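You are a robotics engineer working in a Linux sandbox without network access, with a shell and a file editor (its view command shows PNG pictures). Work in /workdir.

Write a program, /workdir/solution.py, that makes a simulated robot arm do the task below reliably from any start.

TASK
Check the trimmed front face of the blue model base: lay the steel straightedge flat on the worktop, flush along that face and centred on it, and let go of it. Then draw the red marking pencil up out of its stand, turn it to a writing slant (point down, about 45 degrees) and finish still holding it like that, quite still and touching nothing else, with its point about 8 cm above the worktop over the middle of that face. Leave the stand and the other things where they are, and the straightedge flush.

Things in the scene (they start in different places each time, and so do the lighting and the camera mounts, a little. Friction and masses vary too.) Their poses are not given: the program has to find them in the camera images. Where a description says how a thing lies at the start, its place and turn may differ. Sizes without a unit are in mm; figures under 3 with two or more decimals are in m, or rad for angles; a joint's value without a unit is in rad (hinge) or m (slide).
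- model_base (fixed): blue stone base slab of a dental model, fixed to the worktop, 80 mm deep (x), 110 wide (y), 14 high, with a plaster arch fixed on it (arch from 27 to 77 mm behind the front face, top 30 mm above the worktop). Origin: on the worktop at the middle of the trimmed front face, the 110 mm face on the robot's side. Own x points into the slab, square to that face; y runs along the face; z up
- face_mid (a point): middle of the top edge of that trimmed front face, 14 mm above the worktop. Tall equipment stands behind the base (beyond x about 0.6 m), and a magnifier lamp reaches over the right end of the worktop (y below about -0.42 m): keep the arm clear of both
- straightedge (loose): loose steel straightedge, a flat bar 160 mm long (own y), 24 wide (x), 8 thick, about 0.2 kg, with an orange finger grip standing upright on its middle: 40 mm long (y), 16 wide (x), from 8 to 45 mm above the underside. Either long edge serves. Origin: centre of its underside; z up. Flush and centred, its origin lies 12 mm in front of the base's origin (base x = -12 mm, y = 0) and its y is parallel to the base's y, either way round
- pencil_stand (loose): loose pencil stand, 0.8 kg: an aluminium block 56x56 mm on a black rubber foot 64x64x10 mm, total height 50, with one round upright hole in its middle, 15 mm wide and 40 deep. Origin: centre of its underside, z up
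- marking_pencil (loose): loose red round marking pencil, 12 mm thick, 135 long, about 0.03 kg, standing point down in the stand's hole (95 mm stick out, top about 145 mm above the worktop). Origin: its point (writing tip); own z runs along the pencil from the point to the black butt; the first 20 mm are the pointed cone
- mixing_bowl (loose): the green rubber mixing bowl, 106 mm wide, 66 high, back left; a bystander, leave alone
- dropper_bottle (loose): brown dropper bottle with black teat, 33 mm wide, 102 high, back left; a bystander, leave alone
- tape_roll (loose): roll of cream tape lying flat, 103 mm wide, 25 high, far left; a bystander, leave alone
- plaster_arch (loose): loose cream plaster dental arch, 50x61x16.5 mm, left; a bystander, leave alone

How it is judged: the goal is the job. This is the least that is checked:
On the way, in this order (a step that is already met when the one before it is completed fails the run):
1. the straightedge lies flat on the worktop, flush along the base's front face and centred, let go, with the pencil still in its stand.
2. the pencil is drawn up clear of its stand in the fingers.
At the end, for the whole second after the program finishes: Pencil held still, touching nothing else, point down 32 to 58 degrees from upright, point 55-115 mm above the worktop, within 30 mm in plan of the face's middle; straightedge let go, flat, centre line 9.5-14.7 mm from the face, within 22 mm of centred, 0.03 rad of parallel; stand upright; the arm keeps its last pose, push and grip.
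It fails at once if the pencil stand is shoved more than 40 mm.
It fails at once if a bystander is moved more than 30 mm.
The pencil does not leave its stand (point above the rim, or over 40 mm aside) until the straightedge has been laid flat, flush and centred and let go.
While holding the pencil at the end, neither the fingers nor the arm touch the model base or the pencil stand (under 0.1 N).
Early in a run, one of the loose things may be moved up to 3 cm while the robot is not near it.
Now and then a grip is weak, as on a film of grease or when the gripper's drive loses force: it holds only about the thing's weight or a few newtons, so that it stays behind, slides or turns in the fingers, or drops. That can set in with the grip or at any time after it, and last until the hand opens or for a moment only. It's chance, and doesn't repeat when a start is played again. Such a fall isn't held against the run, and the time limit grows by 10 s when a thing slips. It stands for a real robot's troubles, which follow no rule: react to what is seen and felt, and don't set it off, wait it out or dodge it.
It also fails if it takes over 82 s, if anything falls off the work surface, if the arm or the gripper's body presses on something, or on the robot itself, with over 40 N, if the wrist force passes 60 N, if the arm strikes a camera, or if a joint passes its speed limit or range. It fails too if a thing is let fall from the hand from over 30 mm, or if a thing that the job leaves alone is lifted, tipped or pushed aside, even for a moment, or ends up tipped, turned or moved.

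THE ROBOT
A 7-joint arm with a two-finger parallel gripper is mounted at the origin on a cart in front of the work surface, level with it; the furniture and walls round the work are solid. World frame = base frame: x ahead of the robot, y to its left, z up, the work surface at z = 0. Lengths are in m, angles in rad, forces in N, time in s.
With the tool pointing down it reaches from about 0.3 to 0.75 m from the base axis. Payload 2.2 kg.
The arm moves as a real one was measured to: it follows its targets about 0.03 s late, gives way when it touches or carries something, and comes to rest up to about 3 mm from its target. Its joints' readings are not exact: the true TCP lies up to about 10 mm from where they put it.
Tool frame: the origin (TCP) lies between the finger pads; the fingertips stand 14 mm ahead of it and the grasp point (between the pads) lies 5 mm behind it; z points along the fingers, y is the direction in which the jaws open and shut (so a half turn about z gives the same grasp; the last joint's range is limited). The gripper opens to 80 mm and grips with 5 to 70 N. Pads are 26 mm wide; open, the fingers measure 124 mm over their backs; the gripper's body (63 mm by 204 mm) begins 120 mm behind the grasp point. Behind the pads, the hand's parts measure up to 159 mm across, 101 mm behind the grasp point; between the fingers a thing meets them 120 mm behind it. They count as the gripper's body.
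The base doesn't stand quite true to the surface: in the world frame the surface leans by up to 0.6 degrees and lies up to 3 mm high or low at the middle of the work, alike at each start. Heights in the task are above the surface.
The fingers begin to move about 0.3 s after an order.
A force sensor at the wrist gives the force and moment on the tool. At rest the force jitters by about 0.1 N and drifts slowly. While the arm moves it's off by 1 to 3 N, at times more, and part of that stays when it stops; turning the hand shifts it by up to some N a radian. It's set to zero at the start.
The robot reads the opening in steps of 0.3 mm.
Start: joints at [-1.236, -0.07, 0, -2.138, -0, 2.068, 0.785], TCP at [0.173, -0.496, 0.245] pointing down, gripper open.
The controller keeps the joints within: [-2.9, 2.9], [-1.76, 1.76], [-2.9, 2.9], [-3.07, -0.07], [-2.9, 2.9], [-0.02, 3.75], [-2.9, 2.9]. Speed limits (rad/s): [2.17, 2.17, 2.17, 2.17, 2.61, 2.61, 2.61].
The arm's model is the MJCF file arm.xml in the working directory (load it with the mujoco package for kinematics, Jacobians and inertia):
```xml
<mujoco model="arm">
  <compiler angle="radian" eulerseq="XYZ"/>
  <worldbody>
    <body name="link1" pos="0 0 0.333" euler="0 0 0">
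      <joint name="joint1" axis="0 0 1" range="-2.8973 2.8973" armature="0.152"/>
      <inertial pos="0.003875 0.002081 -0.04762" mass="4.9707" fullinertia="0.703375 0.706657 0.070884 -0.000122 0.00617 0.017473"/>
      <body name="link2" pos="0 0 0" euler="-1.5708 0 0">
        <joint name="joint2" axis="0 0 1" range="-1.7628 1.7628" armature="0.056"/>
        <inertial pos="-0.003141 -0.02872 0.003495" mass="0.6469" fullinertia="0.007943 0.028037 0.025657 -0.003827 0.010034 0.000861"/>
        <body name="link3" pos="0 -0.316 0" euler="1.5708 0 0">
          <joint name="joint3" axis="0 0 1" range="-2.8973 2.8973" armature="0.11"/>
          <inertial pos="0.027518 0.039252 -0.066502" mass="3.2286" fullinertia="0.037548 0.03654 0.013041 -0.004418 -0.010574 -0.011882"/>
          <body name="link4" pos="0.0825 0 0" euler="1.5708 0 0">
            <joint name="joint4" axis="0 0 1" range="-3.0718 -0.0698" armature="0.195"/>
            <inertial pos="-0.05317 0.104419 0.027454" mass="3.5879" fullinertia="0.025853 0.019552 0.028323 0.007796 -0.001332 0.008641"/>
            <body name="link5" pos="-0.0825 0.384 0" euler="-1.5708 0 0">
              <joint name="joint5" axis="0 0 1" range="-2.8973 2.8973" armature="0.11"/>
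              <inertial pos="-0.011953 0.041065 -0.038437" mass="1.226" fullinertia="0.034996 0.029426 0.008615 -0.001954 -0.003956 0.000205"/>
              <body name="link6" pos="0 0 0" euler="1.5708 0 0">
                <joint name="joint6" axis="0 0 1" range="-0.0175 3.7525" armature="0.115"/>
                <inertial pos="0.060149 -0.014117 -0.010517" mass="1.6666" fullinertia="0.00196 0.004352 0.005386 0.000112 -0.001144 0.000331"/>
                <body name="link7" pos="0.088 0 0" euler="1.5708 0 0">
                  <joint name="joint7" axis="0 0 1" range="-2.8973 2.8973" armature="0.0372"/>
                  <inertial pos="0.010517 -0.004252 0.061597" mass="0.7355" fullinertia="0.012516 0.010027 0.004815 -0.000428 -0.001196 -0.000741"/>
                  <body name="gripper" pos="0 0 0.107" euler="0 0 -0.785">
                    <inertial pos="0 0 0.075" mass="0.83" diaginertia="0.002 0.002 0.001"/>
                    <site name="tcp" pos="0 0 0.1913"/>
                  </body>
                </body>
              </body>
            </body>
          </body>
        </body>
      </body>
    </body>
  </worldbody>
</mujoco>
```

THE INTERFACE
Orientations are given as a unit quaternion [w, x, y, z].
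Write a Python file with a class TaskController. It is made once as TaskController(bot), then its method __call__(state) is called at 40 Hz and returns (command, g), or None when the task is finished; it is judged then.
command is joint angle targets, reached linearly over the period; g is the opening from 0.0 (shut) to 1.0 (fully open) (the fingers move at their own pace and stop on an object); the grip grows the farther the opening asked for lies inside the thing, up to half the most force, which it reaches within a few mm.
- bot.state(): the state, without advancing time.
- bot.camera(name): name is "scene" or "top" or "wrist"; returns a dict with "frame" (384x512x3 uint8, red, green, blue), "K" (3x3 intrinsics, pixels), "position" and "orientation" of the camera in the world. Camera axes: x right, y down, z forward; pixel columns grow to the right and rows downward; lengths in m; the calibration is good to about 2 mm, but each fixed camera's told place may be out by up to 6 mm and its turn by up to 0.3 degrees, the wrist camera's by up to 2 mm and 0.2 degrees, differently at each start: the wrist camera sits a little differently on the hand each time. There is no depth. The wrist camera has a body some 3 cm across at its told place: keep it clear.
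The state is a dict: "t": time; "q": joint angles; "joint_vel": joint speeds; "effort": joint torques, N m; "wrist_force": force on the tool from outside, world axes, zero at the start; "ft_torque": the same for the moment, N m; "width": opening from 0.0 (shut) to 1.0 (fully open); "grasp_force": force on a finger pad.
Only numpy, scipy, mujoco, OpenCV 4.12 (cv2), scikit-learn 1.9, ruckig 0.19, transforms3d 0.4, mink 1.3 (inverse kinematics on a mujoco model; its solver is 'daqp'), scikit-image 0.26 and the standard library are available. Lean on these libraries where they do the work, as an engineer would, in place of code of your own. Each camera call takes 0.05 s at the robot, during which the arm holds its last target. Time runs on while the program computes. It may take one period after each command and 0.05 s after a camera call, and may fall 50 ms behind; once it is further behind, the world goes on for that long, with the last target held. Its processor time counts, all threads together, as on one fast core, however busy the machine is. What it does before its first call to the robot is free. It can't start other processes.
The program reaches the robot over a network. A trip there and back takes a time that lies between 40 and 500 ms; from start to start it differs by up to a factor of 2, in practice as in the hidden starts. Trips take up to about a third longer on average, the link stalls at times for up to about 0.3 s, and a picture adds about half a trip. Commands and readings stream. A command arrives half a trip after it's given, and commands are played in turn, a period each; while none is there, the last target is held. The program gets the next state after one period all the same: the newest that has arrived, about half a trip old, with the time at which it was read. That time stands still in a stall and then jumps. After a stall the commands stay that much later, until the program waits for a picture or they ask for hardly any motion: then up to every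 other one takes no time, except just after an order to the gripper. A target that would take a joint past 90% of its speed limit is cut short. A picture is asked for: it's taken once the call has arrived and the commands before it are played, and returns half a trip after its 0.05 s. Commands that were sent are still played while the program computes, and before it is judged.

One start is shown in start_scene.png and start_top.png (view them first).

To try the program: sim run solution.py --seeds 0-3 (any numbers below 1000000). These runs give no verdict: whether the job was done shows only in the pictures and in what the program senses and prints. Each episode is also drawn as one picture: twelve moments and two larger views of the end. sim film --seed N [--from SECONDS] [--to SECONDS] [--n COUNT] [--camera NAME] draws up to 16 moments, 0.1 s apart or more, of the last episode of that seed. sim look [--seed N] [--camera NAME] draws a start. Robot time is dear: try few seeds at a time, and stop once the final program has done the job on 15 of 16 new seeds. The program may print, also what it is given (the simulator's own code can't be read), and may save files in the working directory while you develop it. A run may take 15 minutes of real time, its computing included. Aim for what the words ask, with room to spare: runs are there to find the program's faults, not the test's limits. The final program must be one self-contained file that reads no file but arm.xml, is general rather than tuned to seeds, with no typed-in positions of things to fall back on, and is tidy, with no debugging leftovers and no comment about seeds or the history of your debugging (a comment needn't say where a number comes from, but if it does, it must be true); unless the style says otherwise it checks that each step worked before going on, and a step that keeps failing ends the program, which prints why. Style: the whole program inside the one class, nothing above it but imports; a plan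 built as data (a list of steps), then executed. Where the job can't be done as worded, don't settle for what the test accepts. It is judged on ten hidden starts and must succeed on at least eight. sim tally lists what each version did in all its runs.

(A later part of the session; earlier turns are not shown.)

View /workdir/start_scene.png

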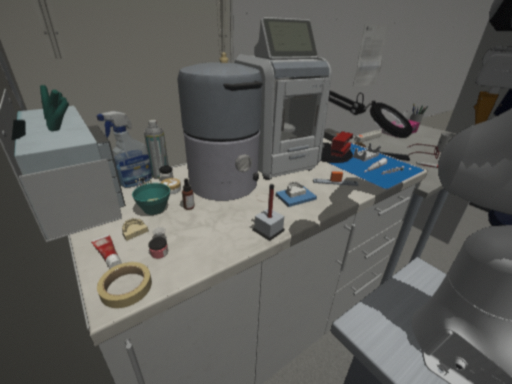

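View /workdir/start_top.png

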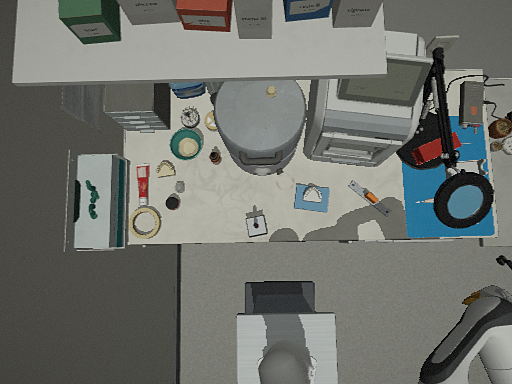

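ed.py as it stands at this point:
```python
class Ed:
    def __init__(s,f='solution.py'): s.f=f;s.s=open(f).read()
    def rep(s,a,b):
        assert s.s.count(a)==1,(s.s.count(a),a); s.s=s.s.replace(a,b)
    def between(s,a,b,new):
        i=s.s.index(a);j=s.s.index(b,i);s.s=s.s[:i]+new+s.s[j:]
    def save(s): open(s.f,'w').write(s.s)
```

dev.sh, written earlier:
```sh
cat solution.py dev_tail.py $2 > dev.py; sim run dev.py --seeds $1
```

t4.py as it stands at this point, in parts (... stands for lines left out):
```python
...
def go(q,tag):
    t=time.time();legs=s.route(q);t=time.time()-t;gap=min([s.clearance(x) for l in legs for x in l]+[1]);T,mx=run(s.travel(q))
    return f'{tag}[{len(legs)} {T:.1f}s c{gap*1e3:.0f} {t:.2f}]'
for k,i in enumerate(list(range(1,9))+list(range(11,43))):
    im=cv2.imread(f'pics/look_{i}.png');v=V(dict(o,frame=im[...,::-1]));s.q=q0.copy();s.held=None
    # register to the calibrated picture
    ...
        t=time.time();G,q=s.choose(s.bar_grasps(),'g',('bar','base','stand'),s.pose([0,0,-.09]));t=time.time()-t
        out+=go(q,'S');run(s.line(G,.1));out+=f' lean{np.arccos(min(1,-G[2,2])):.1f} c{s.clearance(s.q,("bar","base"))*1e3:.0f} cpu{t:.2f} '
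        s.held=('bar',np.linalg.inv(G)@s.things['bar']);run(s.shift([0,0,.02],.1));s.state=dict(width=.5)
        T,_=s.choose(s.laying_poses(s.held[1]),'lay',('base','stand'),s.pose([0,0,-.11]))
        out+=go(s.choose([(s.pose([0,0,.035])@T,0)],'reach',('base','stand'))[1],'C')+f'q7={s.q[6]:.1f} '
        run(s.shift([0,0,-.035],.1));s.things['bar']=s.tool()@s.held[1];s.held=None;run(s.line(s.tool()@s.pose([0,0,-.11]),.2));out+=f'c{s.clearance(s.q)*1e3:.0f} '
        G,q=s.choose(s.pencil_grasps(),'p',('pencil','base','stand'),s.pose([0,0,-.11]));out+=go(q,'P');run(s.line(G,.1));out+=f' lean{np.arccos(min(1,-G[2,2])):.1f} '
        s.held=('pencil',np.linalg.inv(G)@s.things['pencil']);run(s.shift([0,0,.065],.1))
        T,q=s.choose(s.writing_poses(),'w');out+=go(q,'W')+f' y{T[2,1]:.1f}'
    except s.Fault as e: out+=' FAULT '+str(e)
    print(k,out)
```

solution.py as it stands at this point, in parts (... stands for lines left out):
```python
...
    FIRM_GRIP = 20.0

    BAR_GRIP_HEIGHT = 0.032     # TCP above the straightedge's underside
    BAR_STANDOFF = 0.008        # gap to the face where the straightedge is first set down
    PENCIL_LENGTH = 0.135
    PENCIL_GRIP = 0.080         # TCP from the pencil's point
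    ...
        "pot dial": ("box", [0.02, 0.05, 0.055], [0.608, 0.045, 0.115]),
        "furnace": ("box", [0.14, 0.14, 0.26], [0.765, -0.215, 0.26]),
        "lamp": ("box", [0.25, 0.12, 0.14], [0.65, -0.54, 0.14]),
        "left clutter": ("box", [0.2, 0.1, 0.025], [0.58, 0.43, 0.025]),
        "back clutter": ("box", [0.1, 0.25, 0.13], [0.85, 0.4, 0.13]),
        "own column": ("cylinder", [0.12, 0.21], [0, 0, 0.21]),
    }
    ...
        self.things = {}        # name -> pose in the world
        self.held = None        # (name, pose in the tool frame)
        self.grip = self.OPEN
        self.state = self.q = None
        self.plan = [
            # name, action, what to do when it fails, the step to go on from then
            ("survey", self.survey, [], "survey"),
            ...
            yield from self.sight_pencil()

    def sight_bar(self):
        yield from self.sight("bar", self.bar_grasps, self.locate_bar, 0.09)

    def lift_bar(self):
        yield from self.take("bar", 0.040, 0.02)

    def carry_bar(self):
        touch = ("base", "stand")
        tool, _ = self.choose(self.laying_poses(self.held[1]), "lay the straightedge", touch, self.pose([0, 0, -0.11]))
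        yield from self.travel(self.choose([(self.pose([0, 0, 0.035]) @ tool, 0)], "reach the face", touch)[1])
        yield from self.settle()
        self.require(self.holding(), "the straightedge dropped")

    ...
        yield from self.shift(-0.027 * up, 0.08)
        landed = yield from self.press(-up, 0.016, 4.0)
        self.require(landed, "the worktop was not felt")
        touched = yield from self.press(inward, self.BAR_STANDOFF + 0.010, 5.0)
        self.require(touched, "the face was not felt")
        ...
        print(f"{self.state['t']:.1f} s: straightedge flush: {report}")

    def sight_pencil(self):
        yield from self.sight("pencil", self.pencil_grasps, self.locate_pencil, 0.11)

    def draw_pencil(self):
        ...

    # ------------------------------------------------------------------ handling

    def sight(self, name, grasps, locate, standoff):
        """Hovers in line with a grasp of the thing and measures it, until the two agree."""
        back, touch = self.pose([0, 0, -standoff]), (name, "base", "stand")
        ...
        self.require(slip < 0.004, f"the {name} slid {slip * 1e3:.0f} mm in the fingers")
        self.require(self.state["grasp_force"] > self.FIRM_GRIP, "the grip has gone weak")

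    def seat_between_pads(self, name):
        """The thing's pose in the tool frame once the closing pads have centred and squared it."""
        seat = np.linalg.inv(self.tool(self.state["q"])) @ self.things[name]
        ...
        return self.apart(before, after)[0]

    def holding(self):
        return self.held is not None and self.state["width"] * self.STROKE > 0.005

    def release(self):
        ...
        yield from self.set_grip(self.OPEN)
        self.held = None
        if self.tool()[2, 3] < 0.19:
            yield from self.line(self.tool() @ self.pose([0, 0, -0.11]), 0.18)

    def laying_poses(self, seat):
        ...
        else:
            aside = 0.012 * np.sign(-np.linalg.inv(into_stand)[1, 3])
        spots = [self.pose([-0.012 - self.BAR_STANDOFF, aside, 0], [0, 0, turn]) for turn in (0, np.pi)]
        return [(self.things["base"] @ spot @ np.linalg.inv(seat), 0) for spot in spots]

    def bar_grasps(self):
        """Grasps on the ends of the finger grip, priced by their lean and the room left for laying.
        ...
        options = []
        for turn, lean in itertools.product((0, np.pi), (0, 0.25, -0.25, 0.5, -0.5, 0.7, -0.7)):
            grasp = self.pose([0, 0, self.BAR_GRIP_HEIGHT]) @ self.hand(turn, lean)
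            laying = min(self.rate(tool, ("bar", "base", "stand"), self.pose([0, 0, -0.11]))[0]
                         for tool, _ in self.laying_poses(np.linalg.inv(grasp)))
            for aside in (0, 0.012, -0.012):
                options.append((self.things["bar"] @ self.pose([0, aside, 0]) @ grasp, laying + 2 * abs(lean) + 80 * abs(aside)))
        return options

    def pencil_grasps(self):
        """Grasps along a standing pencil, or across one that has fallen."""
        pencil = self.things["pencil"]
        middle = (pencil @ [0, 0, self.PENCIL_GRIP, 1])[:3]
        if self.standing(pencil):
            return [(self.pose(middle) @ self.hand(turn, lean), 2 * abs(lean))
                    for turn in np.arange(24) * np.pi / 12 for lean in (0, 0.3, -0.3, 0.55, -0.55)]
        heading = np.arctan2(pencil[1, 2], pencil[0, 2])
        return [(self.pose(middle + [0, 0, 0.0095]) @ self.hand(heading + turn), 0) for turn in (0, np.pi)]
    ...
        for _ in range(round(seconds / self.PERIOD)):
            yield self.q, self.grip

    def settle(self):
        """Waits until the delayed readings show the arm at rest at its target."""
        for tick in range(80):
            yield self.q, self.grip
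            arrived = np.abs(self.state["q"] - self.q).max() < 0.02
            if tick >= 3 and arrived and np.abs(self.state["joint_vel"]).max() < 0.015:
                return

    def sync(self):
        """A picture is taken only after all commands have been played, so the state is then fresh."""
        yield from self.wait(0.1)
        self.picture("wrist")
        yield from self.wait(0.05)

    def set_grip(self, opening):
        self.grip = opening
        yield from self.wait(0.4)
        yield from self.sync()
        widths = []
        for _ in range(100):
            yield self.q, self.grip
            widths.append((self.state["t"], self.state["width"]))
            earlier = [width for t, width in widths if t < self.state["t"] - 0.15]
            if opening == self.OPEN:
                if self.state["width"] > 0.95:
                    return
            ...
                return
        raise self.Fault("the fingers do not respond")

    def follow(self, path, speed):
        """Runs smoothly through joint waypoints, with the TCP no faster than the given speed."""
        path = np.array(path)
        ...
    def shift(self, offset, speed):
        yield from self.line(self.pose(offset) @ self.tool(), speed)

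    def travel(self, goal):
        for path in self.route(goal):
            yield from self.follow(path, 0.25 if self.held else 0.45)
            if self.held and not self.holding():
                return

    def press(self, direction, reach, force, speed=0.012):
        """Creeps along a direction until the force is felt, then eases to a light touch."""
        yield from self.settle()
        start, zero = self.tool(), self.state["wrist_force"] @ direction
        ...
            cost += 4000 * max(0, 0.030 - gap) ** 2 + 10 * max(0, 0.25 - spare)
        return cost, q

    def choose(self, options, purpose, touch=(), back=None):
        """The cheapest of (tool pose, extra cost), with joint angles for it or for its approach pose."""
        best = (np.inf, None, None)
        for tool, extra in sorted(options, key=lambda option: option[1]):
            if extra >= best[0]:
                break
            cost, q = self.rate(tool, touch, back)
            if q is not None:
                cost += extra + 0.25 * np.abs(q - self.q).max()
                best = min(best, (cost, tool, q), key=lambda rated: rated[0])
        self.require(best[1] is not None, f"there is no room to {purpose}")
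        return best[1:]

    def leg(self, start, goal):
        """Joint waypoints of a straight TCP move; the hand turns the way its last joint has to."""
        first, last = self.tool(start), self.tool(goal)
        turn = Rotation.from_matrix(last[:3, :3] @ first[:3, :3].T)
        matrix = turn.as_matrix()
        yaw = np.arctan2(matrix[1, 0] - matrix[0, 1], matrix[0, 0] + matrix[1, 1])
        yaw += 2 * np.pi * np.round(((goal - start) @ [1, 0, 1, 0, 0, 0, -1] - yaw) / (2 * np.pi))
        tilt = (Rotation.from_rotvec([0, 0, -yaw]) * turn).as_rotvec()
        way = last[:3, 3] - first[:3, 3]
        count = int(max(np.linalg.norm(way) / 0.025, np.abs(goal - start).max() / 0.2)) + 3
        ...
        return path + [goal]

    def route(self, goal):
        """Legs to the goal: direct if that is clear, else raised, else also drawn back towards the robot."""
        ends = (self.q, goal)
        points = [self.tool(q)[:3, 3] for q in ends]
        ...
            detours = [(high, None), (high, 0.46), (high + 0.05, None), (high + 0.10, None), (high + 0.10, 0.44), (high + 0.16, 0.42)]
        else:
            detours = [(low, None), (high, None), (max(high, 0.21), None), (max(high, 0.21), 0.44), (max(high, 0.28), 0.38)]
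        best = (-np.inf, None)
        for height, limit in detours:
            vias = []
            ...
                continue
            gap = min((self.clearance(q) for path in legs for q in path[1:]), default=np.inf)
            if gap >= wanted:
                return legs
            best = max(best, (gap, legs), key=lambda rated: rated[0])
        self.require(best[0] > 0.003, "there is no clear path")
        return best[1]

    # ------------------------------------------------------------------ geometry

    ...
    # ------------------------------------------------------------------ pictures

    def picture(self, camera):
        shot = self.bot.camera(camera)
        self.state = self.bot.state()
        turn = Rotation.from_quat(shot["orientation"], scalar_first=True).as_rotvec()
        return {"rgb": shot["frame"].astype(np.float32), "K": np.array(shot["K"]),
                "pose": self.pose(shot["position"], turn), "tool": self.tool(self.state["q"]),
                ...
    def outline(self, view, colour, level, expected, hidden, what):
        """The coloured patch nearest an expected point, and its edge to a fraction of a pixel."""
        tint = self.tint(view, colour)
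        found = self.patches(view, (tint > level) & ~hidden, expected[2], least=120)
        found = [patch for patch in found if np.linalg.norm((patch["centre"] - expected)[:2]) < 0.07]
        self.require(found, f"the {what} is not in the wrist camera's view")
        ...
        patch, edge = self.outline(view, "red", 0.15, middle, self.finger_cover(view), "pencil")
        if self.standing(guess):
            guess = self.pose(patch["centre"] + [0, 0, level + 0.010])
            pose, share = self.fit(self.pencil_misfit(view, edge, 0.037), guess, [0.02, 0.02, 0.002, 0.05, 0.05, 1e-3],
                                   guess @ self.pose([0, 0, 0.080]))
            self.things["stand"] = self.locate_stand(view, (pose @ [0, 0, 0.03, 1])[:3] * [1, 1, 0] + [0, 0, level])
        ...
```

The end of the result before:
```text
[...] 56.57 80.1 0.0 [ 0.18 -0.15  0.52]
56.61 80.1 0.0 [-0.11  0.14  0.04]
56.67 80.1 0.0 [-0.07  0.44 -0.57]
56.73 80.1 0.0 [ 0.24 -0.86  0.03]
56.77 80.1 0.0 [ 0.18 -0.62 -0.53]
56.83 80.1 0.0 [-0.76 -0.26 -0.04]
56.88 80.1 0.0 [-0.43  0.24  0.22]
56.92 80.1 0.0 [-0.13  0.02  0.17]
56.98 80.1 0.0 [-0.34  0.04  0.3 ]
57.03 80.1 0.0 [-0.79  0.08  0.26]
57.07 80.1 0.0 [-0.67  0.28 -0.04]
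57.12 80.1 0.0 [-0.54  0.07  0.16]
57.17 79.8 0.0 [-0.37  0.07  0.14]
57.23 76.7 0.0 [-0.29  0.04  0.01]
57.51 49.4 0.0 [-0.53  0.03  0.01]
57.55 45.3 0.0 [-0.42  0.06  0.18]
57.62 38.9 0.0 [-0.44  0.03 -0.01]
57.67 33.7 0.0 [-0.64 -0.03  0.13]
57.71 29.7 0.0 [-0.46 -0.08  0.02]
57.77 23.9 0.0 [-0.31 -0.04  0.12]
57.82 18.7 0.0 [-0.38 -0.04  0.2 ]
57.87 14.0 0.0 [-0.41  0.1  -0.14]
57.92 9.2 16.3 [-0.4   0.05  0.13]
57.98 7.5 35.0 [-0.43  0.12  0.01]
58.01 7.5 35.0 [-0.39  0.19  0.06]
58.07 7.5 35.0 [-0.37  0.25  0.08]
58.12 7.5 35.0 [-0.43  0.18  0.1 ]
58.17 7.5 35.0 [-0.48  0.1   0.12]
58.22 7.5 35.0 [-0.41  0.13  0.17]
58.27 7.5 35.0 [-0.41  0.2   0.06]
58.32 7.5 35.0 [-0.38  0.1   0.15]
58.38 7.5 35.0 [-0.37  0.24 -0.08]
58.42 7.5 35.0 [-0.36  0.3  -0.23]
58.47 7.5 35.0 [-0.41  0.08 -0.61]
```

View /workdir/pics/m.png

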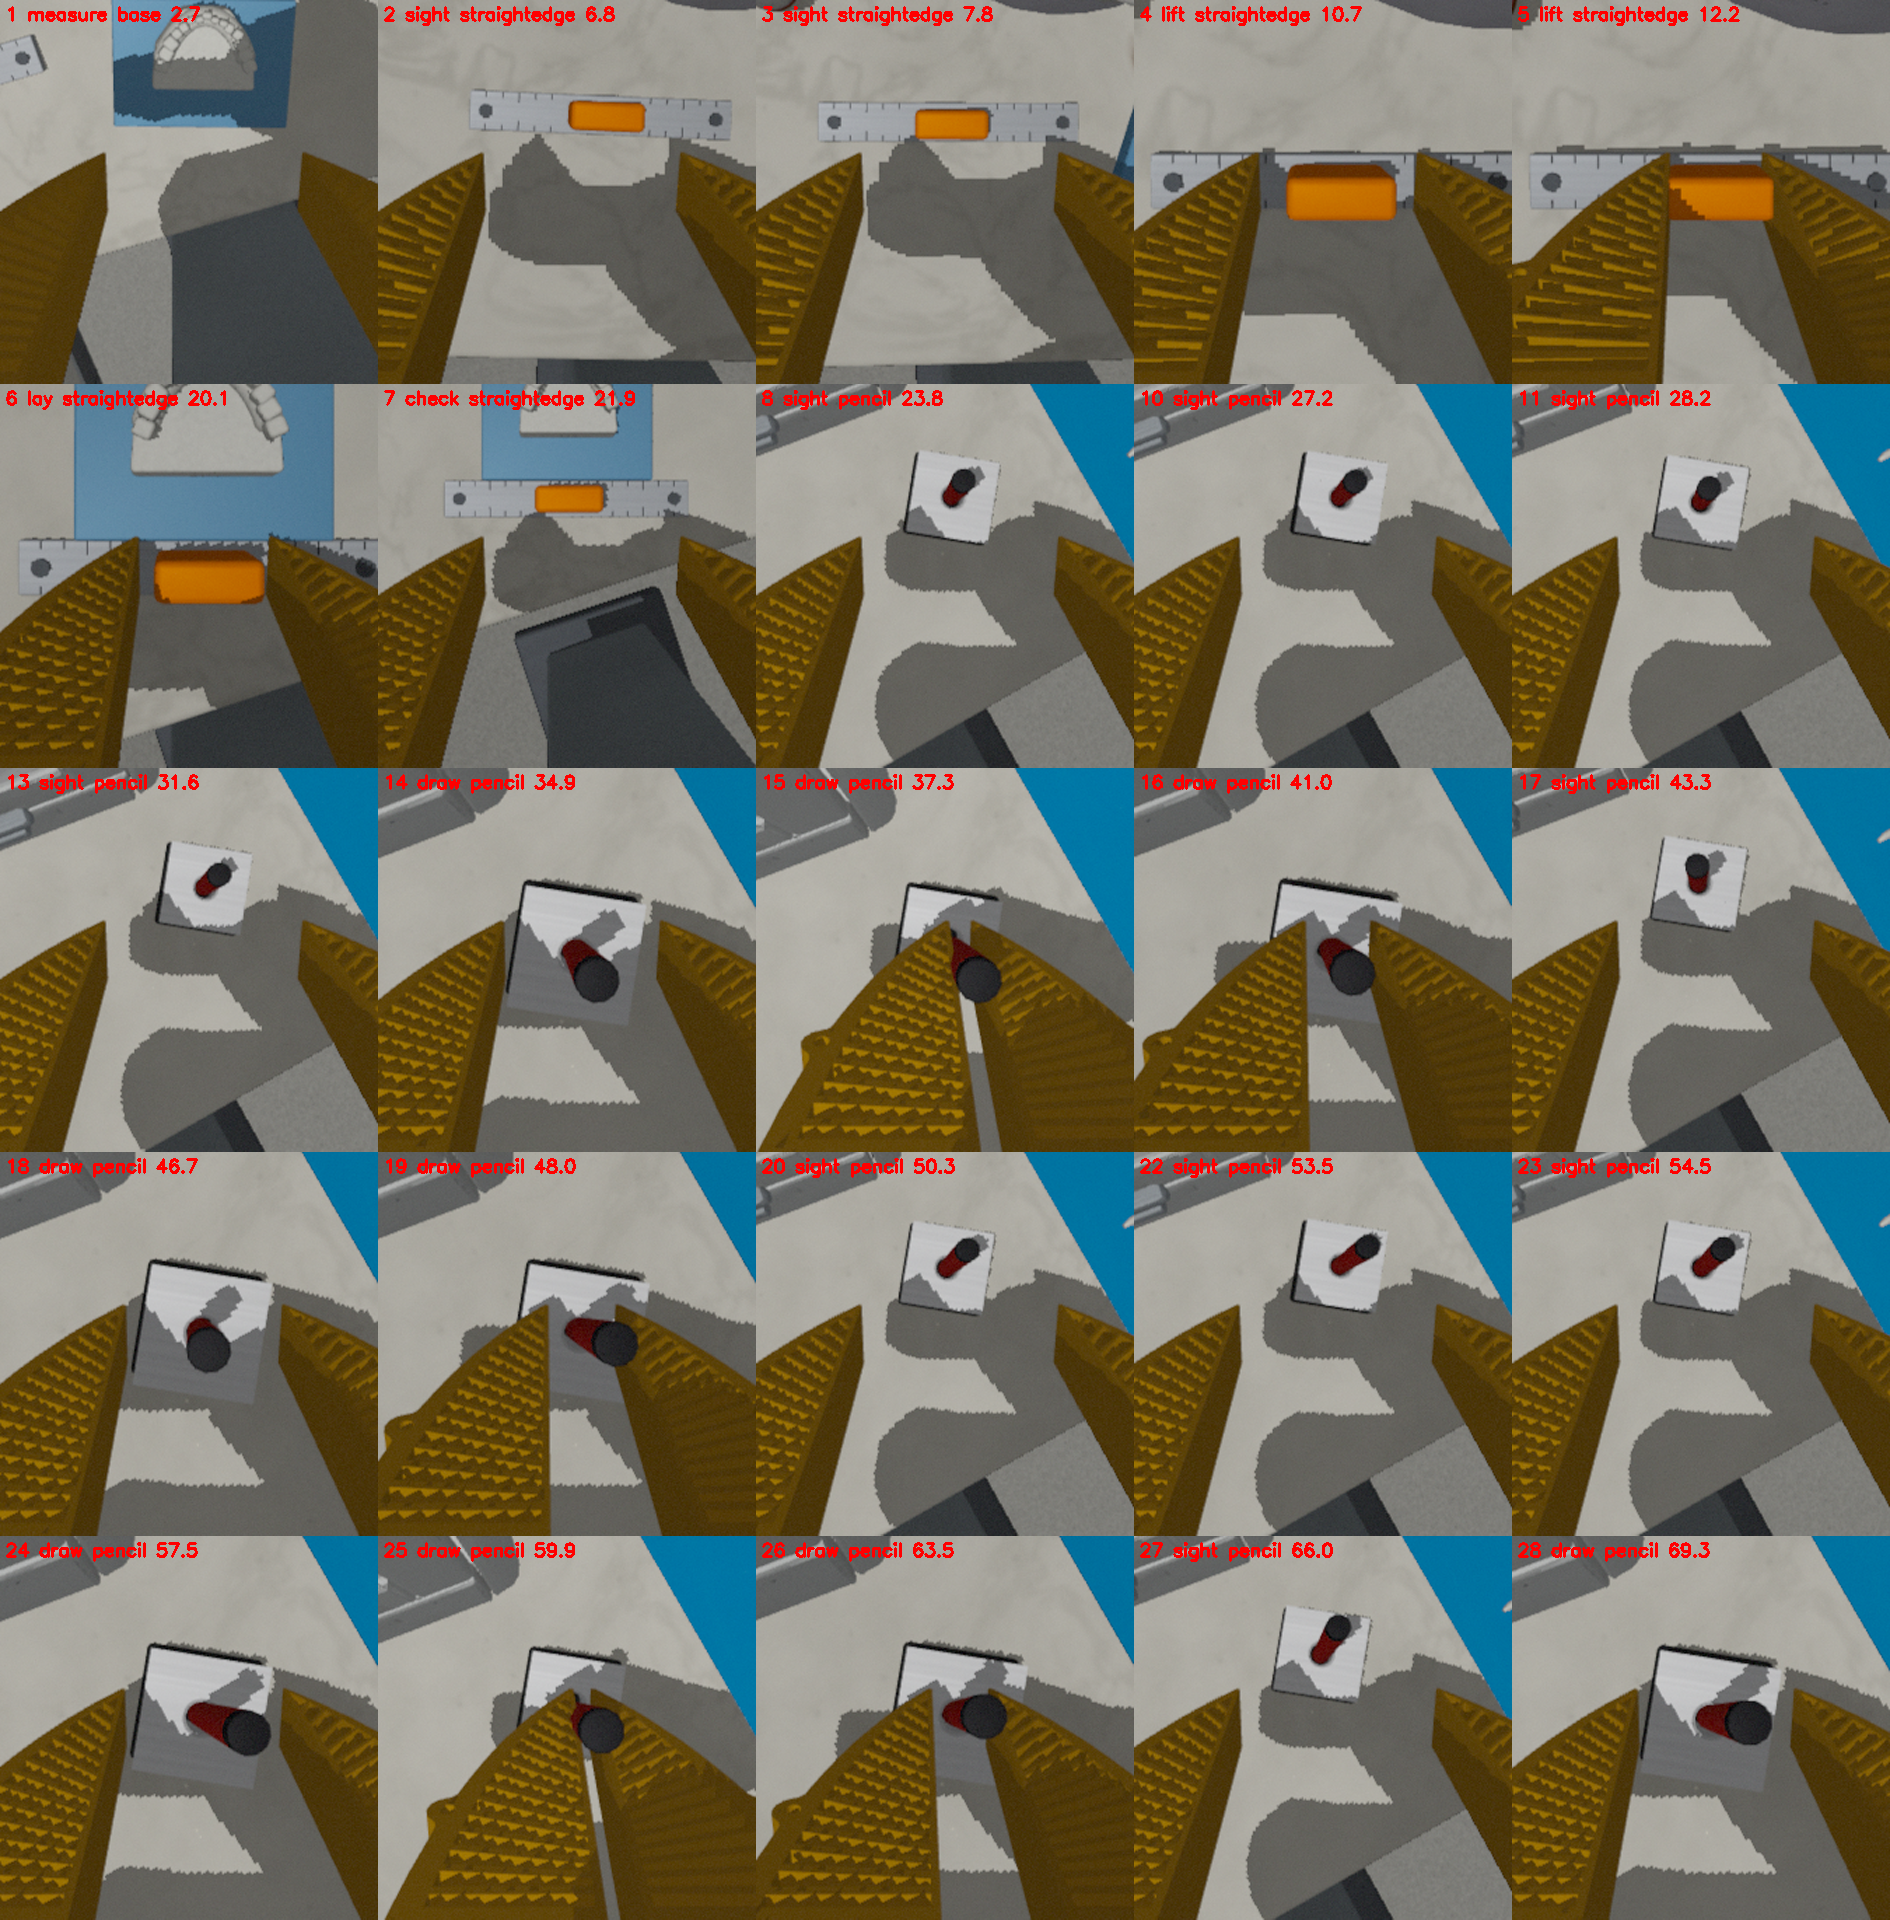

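```bash
cd /workdir; python - <<'E'
from ed import Ed
e=Ed()
e.rep('''        "left clutter": ("box", [0.2, 0.1, 0.025], [0.58, 0.43, 0.025]),
''','''        "jar": ("cylinder", [0.026, 0.022], [0.518, 0.365, 0.022]),
        "glass": ("cylinder", [0.022, 0.020], [0.568, 0.345, 0.020]),
        "left clutter": ("box", [0.2, 0.1, 0.015], [0.58, 0.50, 0.015]),
''')
e.rep('for lean in (0, 0.3, -0.3, 0.55, -0.55)]','for lean in (0, -0.25, -0.5)]')
e.rep('''"""Grasps along a standing pencil, or across one that has fallen."""''','''"""Grasps along a standing pencil, never with the camera end-on to it, or across a fallen one."""''')
e.between('    def choose','    def leg','''    def choose(self, options, purpose, touch=(), back=None):
        """The best of the (tool pose, extra cost) options, and a route to it or to its approach pose."""
        rated = []
        for tool, extra in sorted(options, key=lambda option: option[1]):
            if extra > min((cost for cost, _, _ in rated), default=1e3) + 1:
                break
            cost, q = self.rate(tool, touch, back)
            if q is not None:
                rated.append((cost + extra + 0.25 * np.abs(q - self.q).max(), tool, q))
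        best = (np.inf, None, None)
        for tried, (cost, tool, q) in enumerate(sorted(rated, key=lambda option: option[0])[:16]):
            if cost > best[0] - 0.2 or (tried >= 4 and best[1] is not None):
                break
            gap, legs = self.route(q)
            cost += 0.2 * len(legs) + 4000 * max(0, 0.020 - gap) ** 2
            if gap > 0.002 and cost < best[0]:
                best = (cost, tool, legs)
        self.require(best[1] is not None, f"there is no room to {purpose}")
        return best[1:]

''')
e.rep('''"""Legs to the goal: direct if that is clear, else raised, else also drawn back towards the robot."""''','''"""(clearance, legs) to the goal: direct if that is clear, else raised or drawn back towards the robot."""''')
e.rep('''                return legs
''','''                return gap, legs
''')
e.rep('best = (-np.inf, None)','best = (-1.0, [])')
e.rep('''        self.require(best[0] > 0.003, "there is no clear path")
        return best[1]
''','''        return best
''')
e.rep('''    def travel(self, goal):
        for path in self.route(goal):
''','''    def travel(self, legs):
        """Follows a route, but no further once the load is lost."""
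        for path in legs:
''')
e.between('        touch = ("base", "stand")\n        tool, _','        yield from self.settle()','''        options = [(self.pose([0, 0, 0.035]) @ tool, cost) for tool, cost in self.laying_poses(self.held[1])]
        yield from self.travel(self.choose(options, "lay the straightedge", ("base", "stand"))[1])
''')
e.rep('''        return [(self.things["base"] @ spot @ np.linalg.inv(seat), 0) for spot in spots]
''','''        tools = [self.things["base"] @ spot @ np.linalg.inv(seat) for spot in spots]
        return [(tool, self.rate(tool, ("bar", "base", "stand"), self.pose([0, 0, -self.STANDOFF]))[0]) for tool in tools]
''')
e.between('            laying = min(','            for aside in (0, 0.012','''            laying = min(cost for _, cost in self.laying_poses(np.linalg.inv(grasp)))
''')
e.s=e.s.replace('BAR_STANDOFF','LANDING_GAP')
e.rep('    LANDING_GAP = 0.008        #','    STANDOFF = 0.105            # how far back from a grasp the hand hovers to look\n    LANDING_GAP = 0.008         #')
e.rep('self.locate_bar, 0.09)','self.locate_bar)');e.rep('self.locate_pencil, 0.11)','self.locate_pencil)')
e.rep('self.pose([0, 0, -0.11]), 0.18)','self.pose([0, 0, -self.STANDOFF]), 0.18)')
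e.between('    def sight(self','    def seat_between','''    def sight(self, name, grasps, locate):
        """Hovers in line with a grasp of the thing and measures it, until the two agree."""
        back, touch = self.pose([0, 0, -self.STANDOFF]), (name, "base", "stand")
        _, legs = self.choose(grasps(), f"grasp the {name}", touch, back)
        for _ in range(4):
            yield from self.travel(legs)
            self.things[name] = locate((yield from self.look()))
            self.grasp, legs = self.choose(grasps(), f"grasp the {name}", touch, back)
            distance, angle = self.apart(self.grasp @ back, self.tool())
            if distance < 0.02 and angle < 0.3:
                yield from self.travel(legs)
                return
        raise self.Fault(f"the measurements of the {name} do not settle")

    def take(self, name, thickness, rise):
        """Closes on the sighted thing, lifts it and checks that it came along."""
        yield from self.line(self.grasp @ self.pose([0, 0, -0.012]), 0.12)
        blocked = yield from self.press(self.grasp[:3, 2], 0.012, 6.0, speed=0.04)
        if blocked:
            yield from self.shift(-0.002 * self.grasp[:3, 2], 0.02)
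        yield from self.close_firmly(thickness)
        self.held = (name, self.seat_between_pads(name))
        yield from self.measure_slip()
        self.taken_from = self.tool() @ self.held[1]
        yield from self.shift([0, 0, rise], 0.08)
        slip = yield from self.measure_slip()
        self.require(slip < 0.004, f"the {name} slid {slip * 1e3:.0f} mm in the fingers")
        self.require(self.state["grasp_force"] > self.FIRM_GRIP, "the grip has gone weak")

    def close_firmly(self, thickness):
        """Closes on a thing that is still resting in its place, taking a fresh grip if one feels weak."""
        for _ in range(3):
            yield from self.set_grip(self.SHUT)
            width, force = self.state["width"] * self.STROKE, self.state["grasp_force"]
            self.require(abs(width - thickness + 0.002) < 0.006, f"the fingers closed to {width * 1e3:.0f} mm")
            if force > self.FIRM_GRIP:
                return
            print(f"{self.state['t']:.1f} s: the grip is only {force:.1f} N, gripping afresh")
            yield from self.set_grip((thickness + 0.030) / self.STROKE)
        raise self.Fault("the grip stays weak")

''')
e.between('    def settle','    def follow','''    def settle(self):
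        """Waits until the readings have caught up with the commands and show the arm at rest."""
        yield from self.wait(self.delay)
        for _ in range(60):
            if np.abs(self.state["q"] - self.q).max() < 0.02 and np.abs(self.state["joint_vel"]).max() < 0.015:
                return
            yield self.q, self.grip

    def set_grip(self, opening):
        """Opens the fingers to the given width, or shuts them until they have stood still for a moment."""
        self.grip, widths = opening, []
        for _ in range(160):
            yield self.q, self.grip
            now, width = self.state["t"], self.state["width"]
            widths.append((now, width))
            earlier = [past for t, past in widths if t < now - 0.25]
            if opening != self.SHUT:
                if width > opening - 0.05:
                    return
            elif earlier and width < widths[0][1] - 0.1 and abs(earlier[-1] - width) < 0.01:
                return
        raise self.Fault("the fingers do not respond")

''')
e.rep('''        shot = self.bot.camera(camera)
        self.state = self.bot.state()
''','''        asked = self.bot.state()["t"]
        shot = self.bot.camera(camera)
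        self.state = self.bot.state()
        self.delay = np.clip(self.state["t"] - asked, 0.15, 0.7)
''')
e.rep('''        self.state = self.q = None
''','''        self.grasp = None       # tool pose of the grasp in hand
        self.taken_from = None  # where the held thing rested
        self.delay = 0.7        # bound on the network's round trip, timed with each picture
        self.state = self.q = None
''')
e.rep('self.STROKE > 0.005','self.STROKE > 0.004')
e.rep('self.pencil_misfit(view, edge, 0.037)','self.pencil_misfit(view, edge, 0.034)')
e.rep('expected[2], least=120)','expected[2], least=60)')
e.save()
e=Ed('t4.py')
e.between('def go','for k,i in','''def go(legs,tag):
    gap=min([s.clearance(x) for l in legs for x in l]+[1]);T,mx=run(s.travel(legs))
    return f'{tag}[{len(legs)} {T:.1f}s c{gap*1e3:.0f}]'+('FAST' if mx>.8 else '')
''')
e.between("        T,_=s.choose(s.laying","        run(s.shift([0,0,-.035]","""        out+=go(s.choose([(s.pose([0,0,.035])@T,c) for T,c in s.laying_poses(s.held[1])],'reach',('base','stand'))[1],'C')+f'q7={s.q[6]:.1f} '
""")
e.s=e.s.replace('-.09]','-.105]').replace('-.11]','-.105]').replace("T,q=s.choose(s.writing_poses(),'w');","t=time.time();T,q=s.choose(s.writing_poses(),'w');t=time.time()-t;").replace("y{T[2,1]:.1f}'","y{T[2,1]:.1f} cpu{t:.2f} {s.q.round(1)}'")
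e.save()
E
OMP_NUM_THREADS=1 python t4.py | cut -d' ' -f1,9- ; sh dev.sh 0
```

```text
0 bot[63 24] B[1 1.8s c25]S[5 3.4s c20] lean0.3 c41 cpu0.32 C[3 2.4s c22]q7=1.4 c50 P[1 2.5s c30] lean0.3 W[2 2.4s c25] y-0.7 cpu0.05 [ 0.6  0.  -0.1 -2.5 -1.   2.1 -1.3]
1 bot[64 21] B[1 1.7s c44]S[1 1.0s c44] lean0.0 c50 cpu0.09 C[3 3.0s c22]q7=0.4 c50 P[1 2.2s c36] lean0.3 W[4 6.1s c25] y-0.7 cpu0.52 [-0.7 -0.2  0.1 -2.7  1.   2.1  0.2]
2 bot[68 23] B[1 1.7s c50]S[5 4.5s c21] lean0.3 c33 cpu0.33 C[2 2.1s c21]q7=1.1 c50 P[5 4.8s c34] lean0.0 W[2 1.9s c25] y-0.7 cpu0.26 [ 0.4 -0.1 -0.1 -2.6 -1.2  2.3 -1.6]
3 bot[63 22] B[1 1.8s c39]S[1 1.0s c35] lean0.0 c50 cpu0.08 C[2 1.8s c22]q7=0.7 c19 P[1 2.1s c16] lean0.3 W[2 2.2s c25] y-0.7 cpu0.57 [ 0.5  0.1 -0.1 -2.4 -1.1  2.2 -1.4]
4 -20] bot[64 23] B[1 2.1s c30]S[5 4.2s c31] lean0.3 c28 cpu0.16 C[2 1.9s c21]q7=-1.6 c50 P[1 1.1s c37] lean0.3 W[2 2.2s c23] y-0.7 cpu0.09 [ 0.5 -0.1 -0.  -2.7 -1.3  2.3 -1.4]
5 bot[68 25] B[1 1.8s c50]S[1 1.1s c38] lean0.3 c21 cpu0.10 C[4 3.4s c21]q7=1.0 c42 P[1 1.3s c25] lean0.0 W[2 2.2s c25] y0.7 cpu0.10 [ 0.4 -0.  -0.1 -2.6 -1.2  2.3  1.5]
6 bot[67 23] B[1 1.8s c50]S[1 1.2s c22] lean0.3 c27 cpu0.10 C[3 2.8s c21]q7=0.9 c50 P[4 2.8s c36] lean0.0 W[2 1.6s c25] y0.7 cpu0.07 [ 0.6 -0.  -0.1 -2.5 -0.9  2.1  1.6]
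7 -22] bot[69 22] B[1 1.6s c50]S[1 1.0s c49] lean0.3 c50 cpu0.09 C[2 2.8s c21]q7=-2.4 c50 P[1 0.9s c34] lean0.3 W[2 2.0s c25] y-0.7 cpu0.48 [ 0.4  0.  -0.1 -2.5 -1.   2.1 -1.3]
8 bot[63 24] B[1 1.7s c50]S[1 1.2s c50] lean0.3 c36 cpu0.11 C[3 4.2s c22]q7=-2.6 c50 P[1 1.2s c27] lean0.0 W[2 2.0s c25] y-0.7 cpu0.35 [ 0.5 -0.1 -0.1 -2.6 -0.9  2.  -1.5]
9 bot[70 24] B[1 1.8s c50]S[1 0.9s c50] lean0.3 c50 cpu0.09 C[4 2.7s c22]q7=0.3 c50 P[5 3.2s c34] lean0.3 W[2 1.7s c25] y-0.7 cpu0.41 [ 0.5 -0.  -0.1 -2.5 -1.1  2.2 -1.4]
10 -33] bot[67 23] B[1 1.5s c50]S[5 3.8s c46] lean0.3 c29 cpu0.26 C[3 3.2s c22]q7=0.4 c50 P[2 2.2s c25] lean0.0 W[3 2.5s c25] y-0.7 cpu0.38 [ 0.1 -0.1 -0.1 -2.6 -1.1  2.2 -1.6]
11 11] bot[67 23] B[1 1.6s c50]S[1 1.0s c41] lean0.0 c41 cpu0.09 C[3 2.5s c22]q7=0.9 c50 P[2 1.6s c28] lean0.0 W[2 1.7s c25] y0.7 cpu0.06 [ 0.4  0.  -0.1 -2.4 -0.9  2.1  1.6]
12 -33] bot[53 14] B[1 1.6s c50]S[5 3.9s c42] lean0.3 c25 cpu0.27 C[4 6.1s c14]q7=-2.4 c49 P[1 1.0s c37] lean0.3 W[2 2.2s c18] y-0.7 cpu0.40 [ 0.4  0.  -0.1 -2.5 -0.9  2.1 -1.3]
13 bot[63 22] B[1 1.9s c50]S[1 1.2s c36] lean0.3 c49 cpu0.09 C[2 1.7s c22]q7=1.0 c37 P[1 1.2s c30] lean0.0 W[2 2.1s c25] y-0.7 cpu0.21 [-0.2 -0.1 -0.1 -2.7  1.5  2.5  0.1]
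14 bot[71 26] B[1 1.7s c36]S[1 0.8s c36] lean0.0 c50 cpu0.08 C[2 1.5s c22]q7=0.4 c50 P[5 3.4s c36] lean0.0 W[2 2.6s c25] y-0.7 cpu0.14 [-0.6 -0.2  0.  -2.7  1.3  2.4  0.1]
15 bot[61 25] B[1 1.6s c50]S[1 1.0s c26] lean0.3 c22 cpu0.11 C[3 3.3s c22]q7=-2.3 c50 P[2 1.8s c26] lean0.0 W[2 2.1s c25] y-0.7 cpu0.05 [ 0.5 -0.  -0.1 -2.5 -0.9  2.  -1.5]
16 -28] bot[61 24] B[2 2.3s c36]S[5 4.2s c33] lean0.0 c31 cpu0.26 C[5 6.4s c8]q7=-2.6 c50 P[2 1.4s c36] lean0.0 W[2 2.1s c25] y-0.7 cpu0.18 [-0.2 -0.1  0.1 -2.6 -1.6  2.6 -1.7]
17 bot[67 23] B[1 1.7s c50]S[5 5.7s c21] lean0.0 c21 cpu0.15 C[5 5.4s c21]q7=0.7 c49 P[5 3.7s c25] lean0.3 W[3 2.9s c25] y0.7 cpu0.52 [ 0.4 -0.  -0.1 -2.6 -1.1  2.2  1.3]
18 bot[65 22] B[1 1.8s c47]S[1 1.0s c32] lean0.0 c32 cpu0.09 C[4 3.2s c20]q7=0.9 c20 P[5 3.6s c20] lean0.0 W[2 2.2s c25] y0.7 cpu0.10 [ 0.4 -0.  -0.1 -2.5 -1.2  2.3  1.5]
19 26] bot[63 25] B[1 1.9s c38]S[1 1.5s c27] lean0.0 c34 cpu0.14 C[3 3.0s c22]q7=-1.9 c50 P[2 1.6s c36] lean0.0 W[2 1.8s c25] y-0.7 cpu0.05 [ 0.8 -0.  -0.1 -2.5 -0.9  2.1 -1.5]
20 bot[65 21] B[1 1.7s c50]S[1 1.1s c50] lean0.0 c50 cpu0.08 C[2 1.8s c21]q7=0.6 c50 P[4 3.0s c32] lean0.0 W[3 3.2s c25] y-0.7 cpu0.13 [-0.7 -0.2  0.  -2.8  1.1  2.2  0. ]
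21 bot[64 25] B[1 1.8s c32]S[1 1.3s c32] lean0.0 c50 cpu0.08 C[2 1.8s c21]q7=1.0 c44 P[5 2.8s c36] lean0.0 W[2 1.8s c25] y0.7 cpu0.05 [ 0.4 -0.1 -0.1 -2.6 -1.1  2.3  1.5]
22 bot[63 27] B[1 1.6s c50]S[1 1.5s c21] lean0.3 c15 cpu0.10 C[3 2.7s c15]q7=-2.6 c48 P[2 1.8s c29] lean0.0 W[2 2.0s c25] y-0.7 cpu0.54 [ 0.4  0.  -0.1 -2.5 -0.9  2.  -1.5]
23 -32] bot[63 20] B[1 2.1s c46]S[1 1.1s c29] lean0.0 c35 cpu0.10 C[3 2.6s c21]q7=-2.1 c50 P[1 1.3s c32] lean0.0 W[2 2.6s c25] y-0.7 cpu0.05 [ 0.6 -0.1 -0.1 -2.6 -1.   2.2 -1.6]
24 bot[66 24] B[1 1.7s c49]S[1 1.5s c34] lean0.3 c50 cpu0.22 C[2 2.1s c21]q7=0.6 c50 P[1 1.5s c31] lean0.0 W[2 2.2s c25] y-0.7 cpu0.04 [-0.5 -0.1  0.  -2.7  1.2  2.3  0.1]
25 53 -25] bot[68 27] B[1 1.6s c50]S[1 1.0s c45] lean0.3 c47 cpu0.10 C[2 2.6s c21]q7=-2.5 c50 P[2 1.5s c36] lean0.0 W[2 1.9s c25] y-0.7 cpu0.08 [ 0.3 -0.2 -0.  -2.7 -1.1  2.2 -1.6]
26 bot[69 24] B[1 1.7s c50]S[1 1.0s c50] lean0.0 c50 cpu0.08 C[3 2.3s c21]q7=0.5 c50 P[4 3.4s c36] lean0.0 W[2 1.6s c25] y-0.7 cpu0.39 [ 0.6 -0.  -0.1 -2.5 -0.8  2.  -1.5]
27 -34] bot[53 14] B[1 1.5s c50]S[5 4.0s c17] lean0.0 c19 cpu0.27 C[5 5.4s c15]q7=0.5 c40 P[5 4.1s c40] lean0.5 W[2 2.3s c18] y-0.7 cpu0.42 [-0.8 -0.2  0.5 -2.7 -2.3  2.8 -0.8]
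28 bot[63 21] B[1 1.9s c50]S[1 1.1s c24] lean0.3 c39 cpu0.08 C[4 3.2s c22]q7=1.3 c37 P[5 4.5s c34] lean0.3 W[2 2.5s c21] y-0.7 cpu0.51 [ 0.3 -0.1 -0.  -2.6 -1.4  2.4 -1.4]
29 -32] bot[64 21] B[1 1.8s c24]S[5 3.4s c19] lean0.0 c50 cpu0.30 C[2 1.9s c21]q7=1.0 c50 P[1 1.7s c32] lean0.0 W[2 2.2s c25] y-0.7 cpu0.07 [-0.6 -0.2  0.  -2.7  1.1  2.2  0. ]
30 20] bot[67 22] B[1 1.7s c50]S[1 0.7s c50] lean0.0 c50 cpu0.08 C[2 1.3s c22]q7=0.5 c24 P[5 4.1s c24] lean0.3 W[5 6.4s c14] y-0.7 cpu0.72 [-0.3 -0.2 -0.1 -2.8  1.7  2.6  0.3]
31 46 -29] bot[68 23] B[1 1.6s c34]S[1 1.0s c46] lean0.3 c27 cpu0.09 C[4 3.1s c22]q7=0.3 c50 P[2 1.6s c36] lean0.0 W[2 2.0s c25] y-0.7 cpu0.06 [-0.5 -0.2 -0.1 -2.7  1.5  2.6  0.1]
32 14] bot[61 21] B[1 1.9s c43]S[1 1.1s c29] lean0.3 c22 cpu0.09 C[3 2.7s c7]q7=1.1 c50 P[2 1.6s c36] lean0.0 W[2 1.8s c25] y0.7 cpu0.05 [ 0.5 -0.1 -0.  -2.7 -1.2  2.3  1.5]
33 -30] bot[65 22] B[1 1.6s c50]S[1 1.5s c30] lean0.3 c48 cpu0.37 C[2 3.7s c21]q7=-2.4 c50 P[1 1.0s c29] lean0.0 W[2 2.1s c25] y-0.7 cpu0.05 [ 0.4 -0.1 -0.1 -2.7 -1.   2.1 -1.5]
34 bot[67 23] B[1 1.8s c50]S[1 1.2s c17] lean0.0 c17 cpu0.09 C[2 2.1s c17]q7=0.7 c34 P[1 1.1s c25] lean0.0 W[3 2.7s c25] y-0.7 cpu0.16 [-0.5 -0.2  0.  -2.7  1.2  2.3  0.1]
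35 14] bot[68 22] B[1 1.6s c29]S[1 0.7s c29] lean0.0 c50 cpu0.09 C[2 1.3s c22]q7=0.1 c50 P[5 3.6s c27] lean0.3 W[5 5.6s c25] y-0.7 cpu0.54 [-0.8 -0.   0.1 -2.6  1.2  2.3  0.3]
36 -20] bot[70 26] B[1 1.8s c41]S[1 0.9s c40] lean0.3 c18 cpu0.08 C[3 3.2s c21]q7=-2.3 c34 P[1 1.0s c26] lean0.0 W[2 2.1s c25] y-0.7 cpu0.05 [ 0.7 -0.  -0.1 -2.5 -0.9  2.  -1.5]
37 46 -28] bot[69 24] B[1 1.9s c30]S[1 0.7s c30] lean0.0 c47 cpu0.08 C[3 3.9s c22]q7=-2.5 c48 P[1 1.2s c27] lean0.0 W[2 2.4s c25] y-0.7 cpu0.28 [ 0.6  0.  -0.1 -2.5 -1.   2.2 -1.6]
38 21] bot[71 25] B[1 1.6s c49]S[1 1.3s c49] lean0.5 c20 cpu0.11 C[3 3.8s c20]q7=-1.2 c42 P[4 3.6s c31] lean0.0 W[4 5.5s c25] y-0.7 cpu0.56 [-0.6 -0.2 -0.  -2.8  1.3  2.4  0.1]
39 bot[63 22] B[1 1.7s c44]S[1 0.9s c38] lean0.3 c16 cpu0.17 C[3 3.9s c16]q7=-2.3 c40 P[2 1.6s c33] lean0.0 W[2 1.7s c25] y-0.7 cpu0.04 [ 0.6 -0.  -0.1 -2.5 -0.9  2.1 -1.5]
seed 0: ran (74.78 s, 1.32 s of it while the program computed)
  peaks (forces smoothed over 0.04 s; joint_speed as a share of its limit): {'wrist_N': 15.33, 'joint_speed': 0.72}
  printed:
      press [ 0.2 -0.  -1. ] False 12.0 F [-0.7 -0.  -0.6]
      slip bar 1.8 [-7.5913  0.     30.064 ] [-8.914  -0.017  31.2716] [ 0.2728  0.0005 -0.9621] w 37.5 F 35.0
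      slip bar 0.0 [-8.914  -0.017  31.2716] [-8.8976 -0.0253 31.2716] [ 0.2725  0.0008 -0.9621] w 37.5 F 35.0
      press [-0. -0. -1.] True 7.3 F [-0.5 -0.6  2.7]
      press [ 0.9 -0.3  0. ] True 9.0 F [-1.1 -0.9  2.3]
    22.0 s: straightedge flush: gap 0.3 mm, off centre 0.2 mm, skew -0.000 rad
      press [ 0.4 -0.2 -0.9] False 12.0 F [-0.2 -1.1 -0.6]
      slip pencil 8.1 [42.0953  0.     67.4426] [47.6112  0.3122 61.5812] [-0.6183 -0.0009 -0.7859] w 9.2 F 35.0
      slip pencil 9.9 [47.6112  0.3122 61.5812] [39.3768  0.7986 66.9946] [-0.5535 -0.0034 -0.8329] w 9.2 F 35.0
    32.1 s: 'draw pencil' failed: the pencil slid 10 mm in the fingers
      press [ 0. -0. -1.] False 65.0 F [ 0.1 -0.7  0.2]
      press [ 0.4 -0.2 -0.9] False 12.0 F [ 0.9 -1.6 -0.1]
    42.1 s: the grip is only 3.2 N, gripping afresh
    44.3 s: the grip is only 1.3 N, gripping afresh
      slip pencil 23.7 [42.8874  0.     66.8827] [61.2034  0.912  51.9014] [-0.7887 -0.0022 -0.6148] w 7.2 F 35.0
      slip pencil 17.1 [61.2034  0.912  51.9014] [48.8012  1.5823 63.6775] [-0.6877 -0.0065 -0.726 ] w 7.2 F 35.0
    48.4 s: 'draw pencil' failed: the pencil slid 17 mm in the fingers
      press [ 0. -0. -1.] False 65.0 F [ 1.9 -0.1  0. ]
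      press [ 0.4 -0.2 -0.9] False 12.0 F [ 0.4 -0.6 -0.5]
      slip pencil 15.2 [46.9633  0.     64.2189] [58.3634  0.3465 54.2209] [-0.745  -0.0012 -0.667 ] w 6.8 F 34.9
      slip pencil 10.7 [58.3634  0.3465 54.2209] [50.7446  0.9084 61.7498] [-0.6869 -0.0037 -0.7268] w 6.8 F 34.9
    60.9 s: 'draw pencil' failed: the pencil slid 11 mm in the fingers
      press [ 0. -0. -1.] False 65.0 F [ 0.3 -2.9  0.6]
      press [ 0.4 -0.2 -0.9] False 12.0 F [ 0.2 -0.8 -0.3]
      slip pencil 18.0 [47.4881  0.     63.8355] [61.6944  0.6985 52.7237] [-0.7902 -0.0018 -0.6128] w 7.2 F 35.0
      slip pencil 15.5 [61.6944  0.6985 52.7237] [50.695   1.2065 63.5775] [-0.7004 -0.0053 -0.7137] w 7.2 F 35.0
    73.3 s: 'draw pencil' failed: the pencil slid 15 mm in the fingers
    Giving up at 'draw pencil': it keeps failing
    id 15487 susur@0.0 mebas@0.2 mesta@2.7 sistr@2.7 listr@7.3 castr@12.1 lastr@14.7 chstr@21.5 sipen@22.0 drpen@26.2 sipen@37.4 drpen@38.6 sipen@53.8 drpen@55.2 sipen@66.3 drpen@67.6
    final [ 177.7538 -252.7682   68.1078] 15.639699232036005 q [-0.53  0.15  0.   -2.37  0.    3.02 -2.36]
seed 0 drawn, picture: /workdir/pics/film_5_0.png
1 run
```

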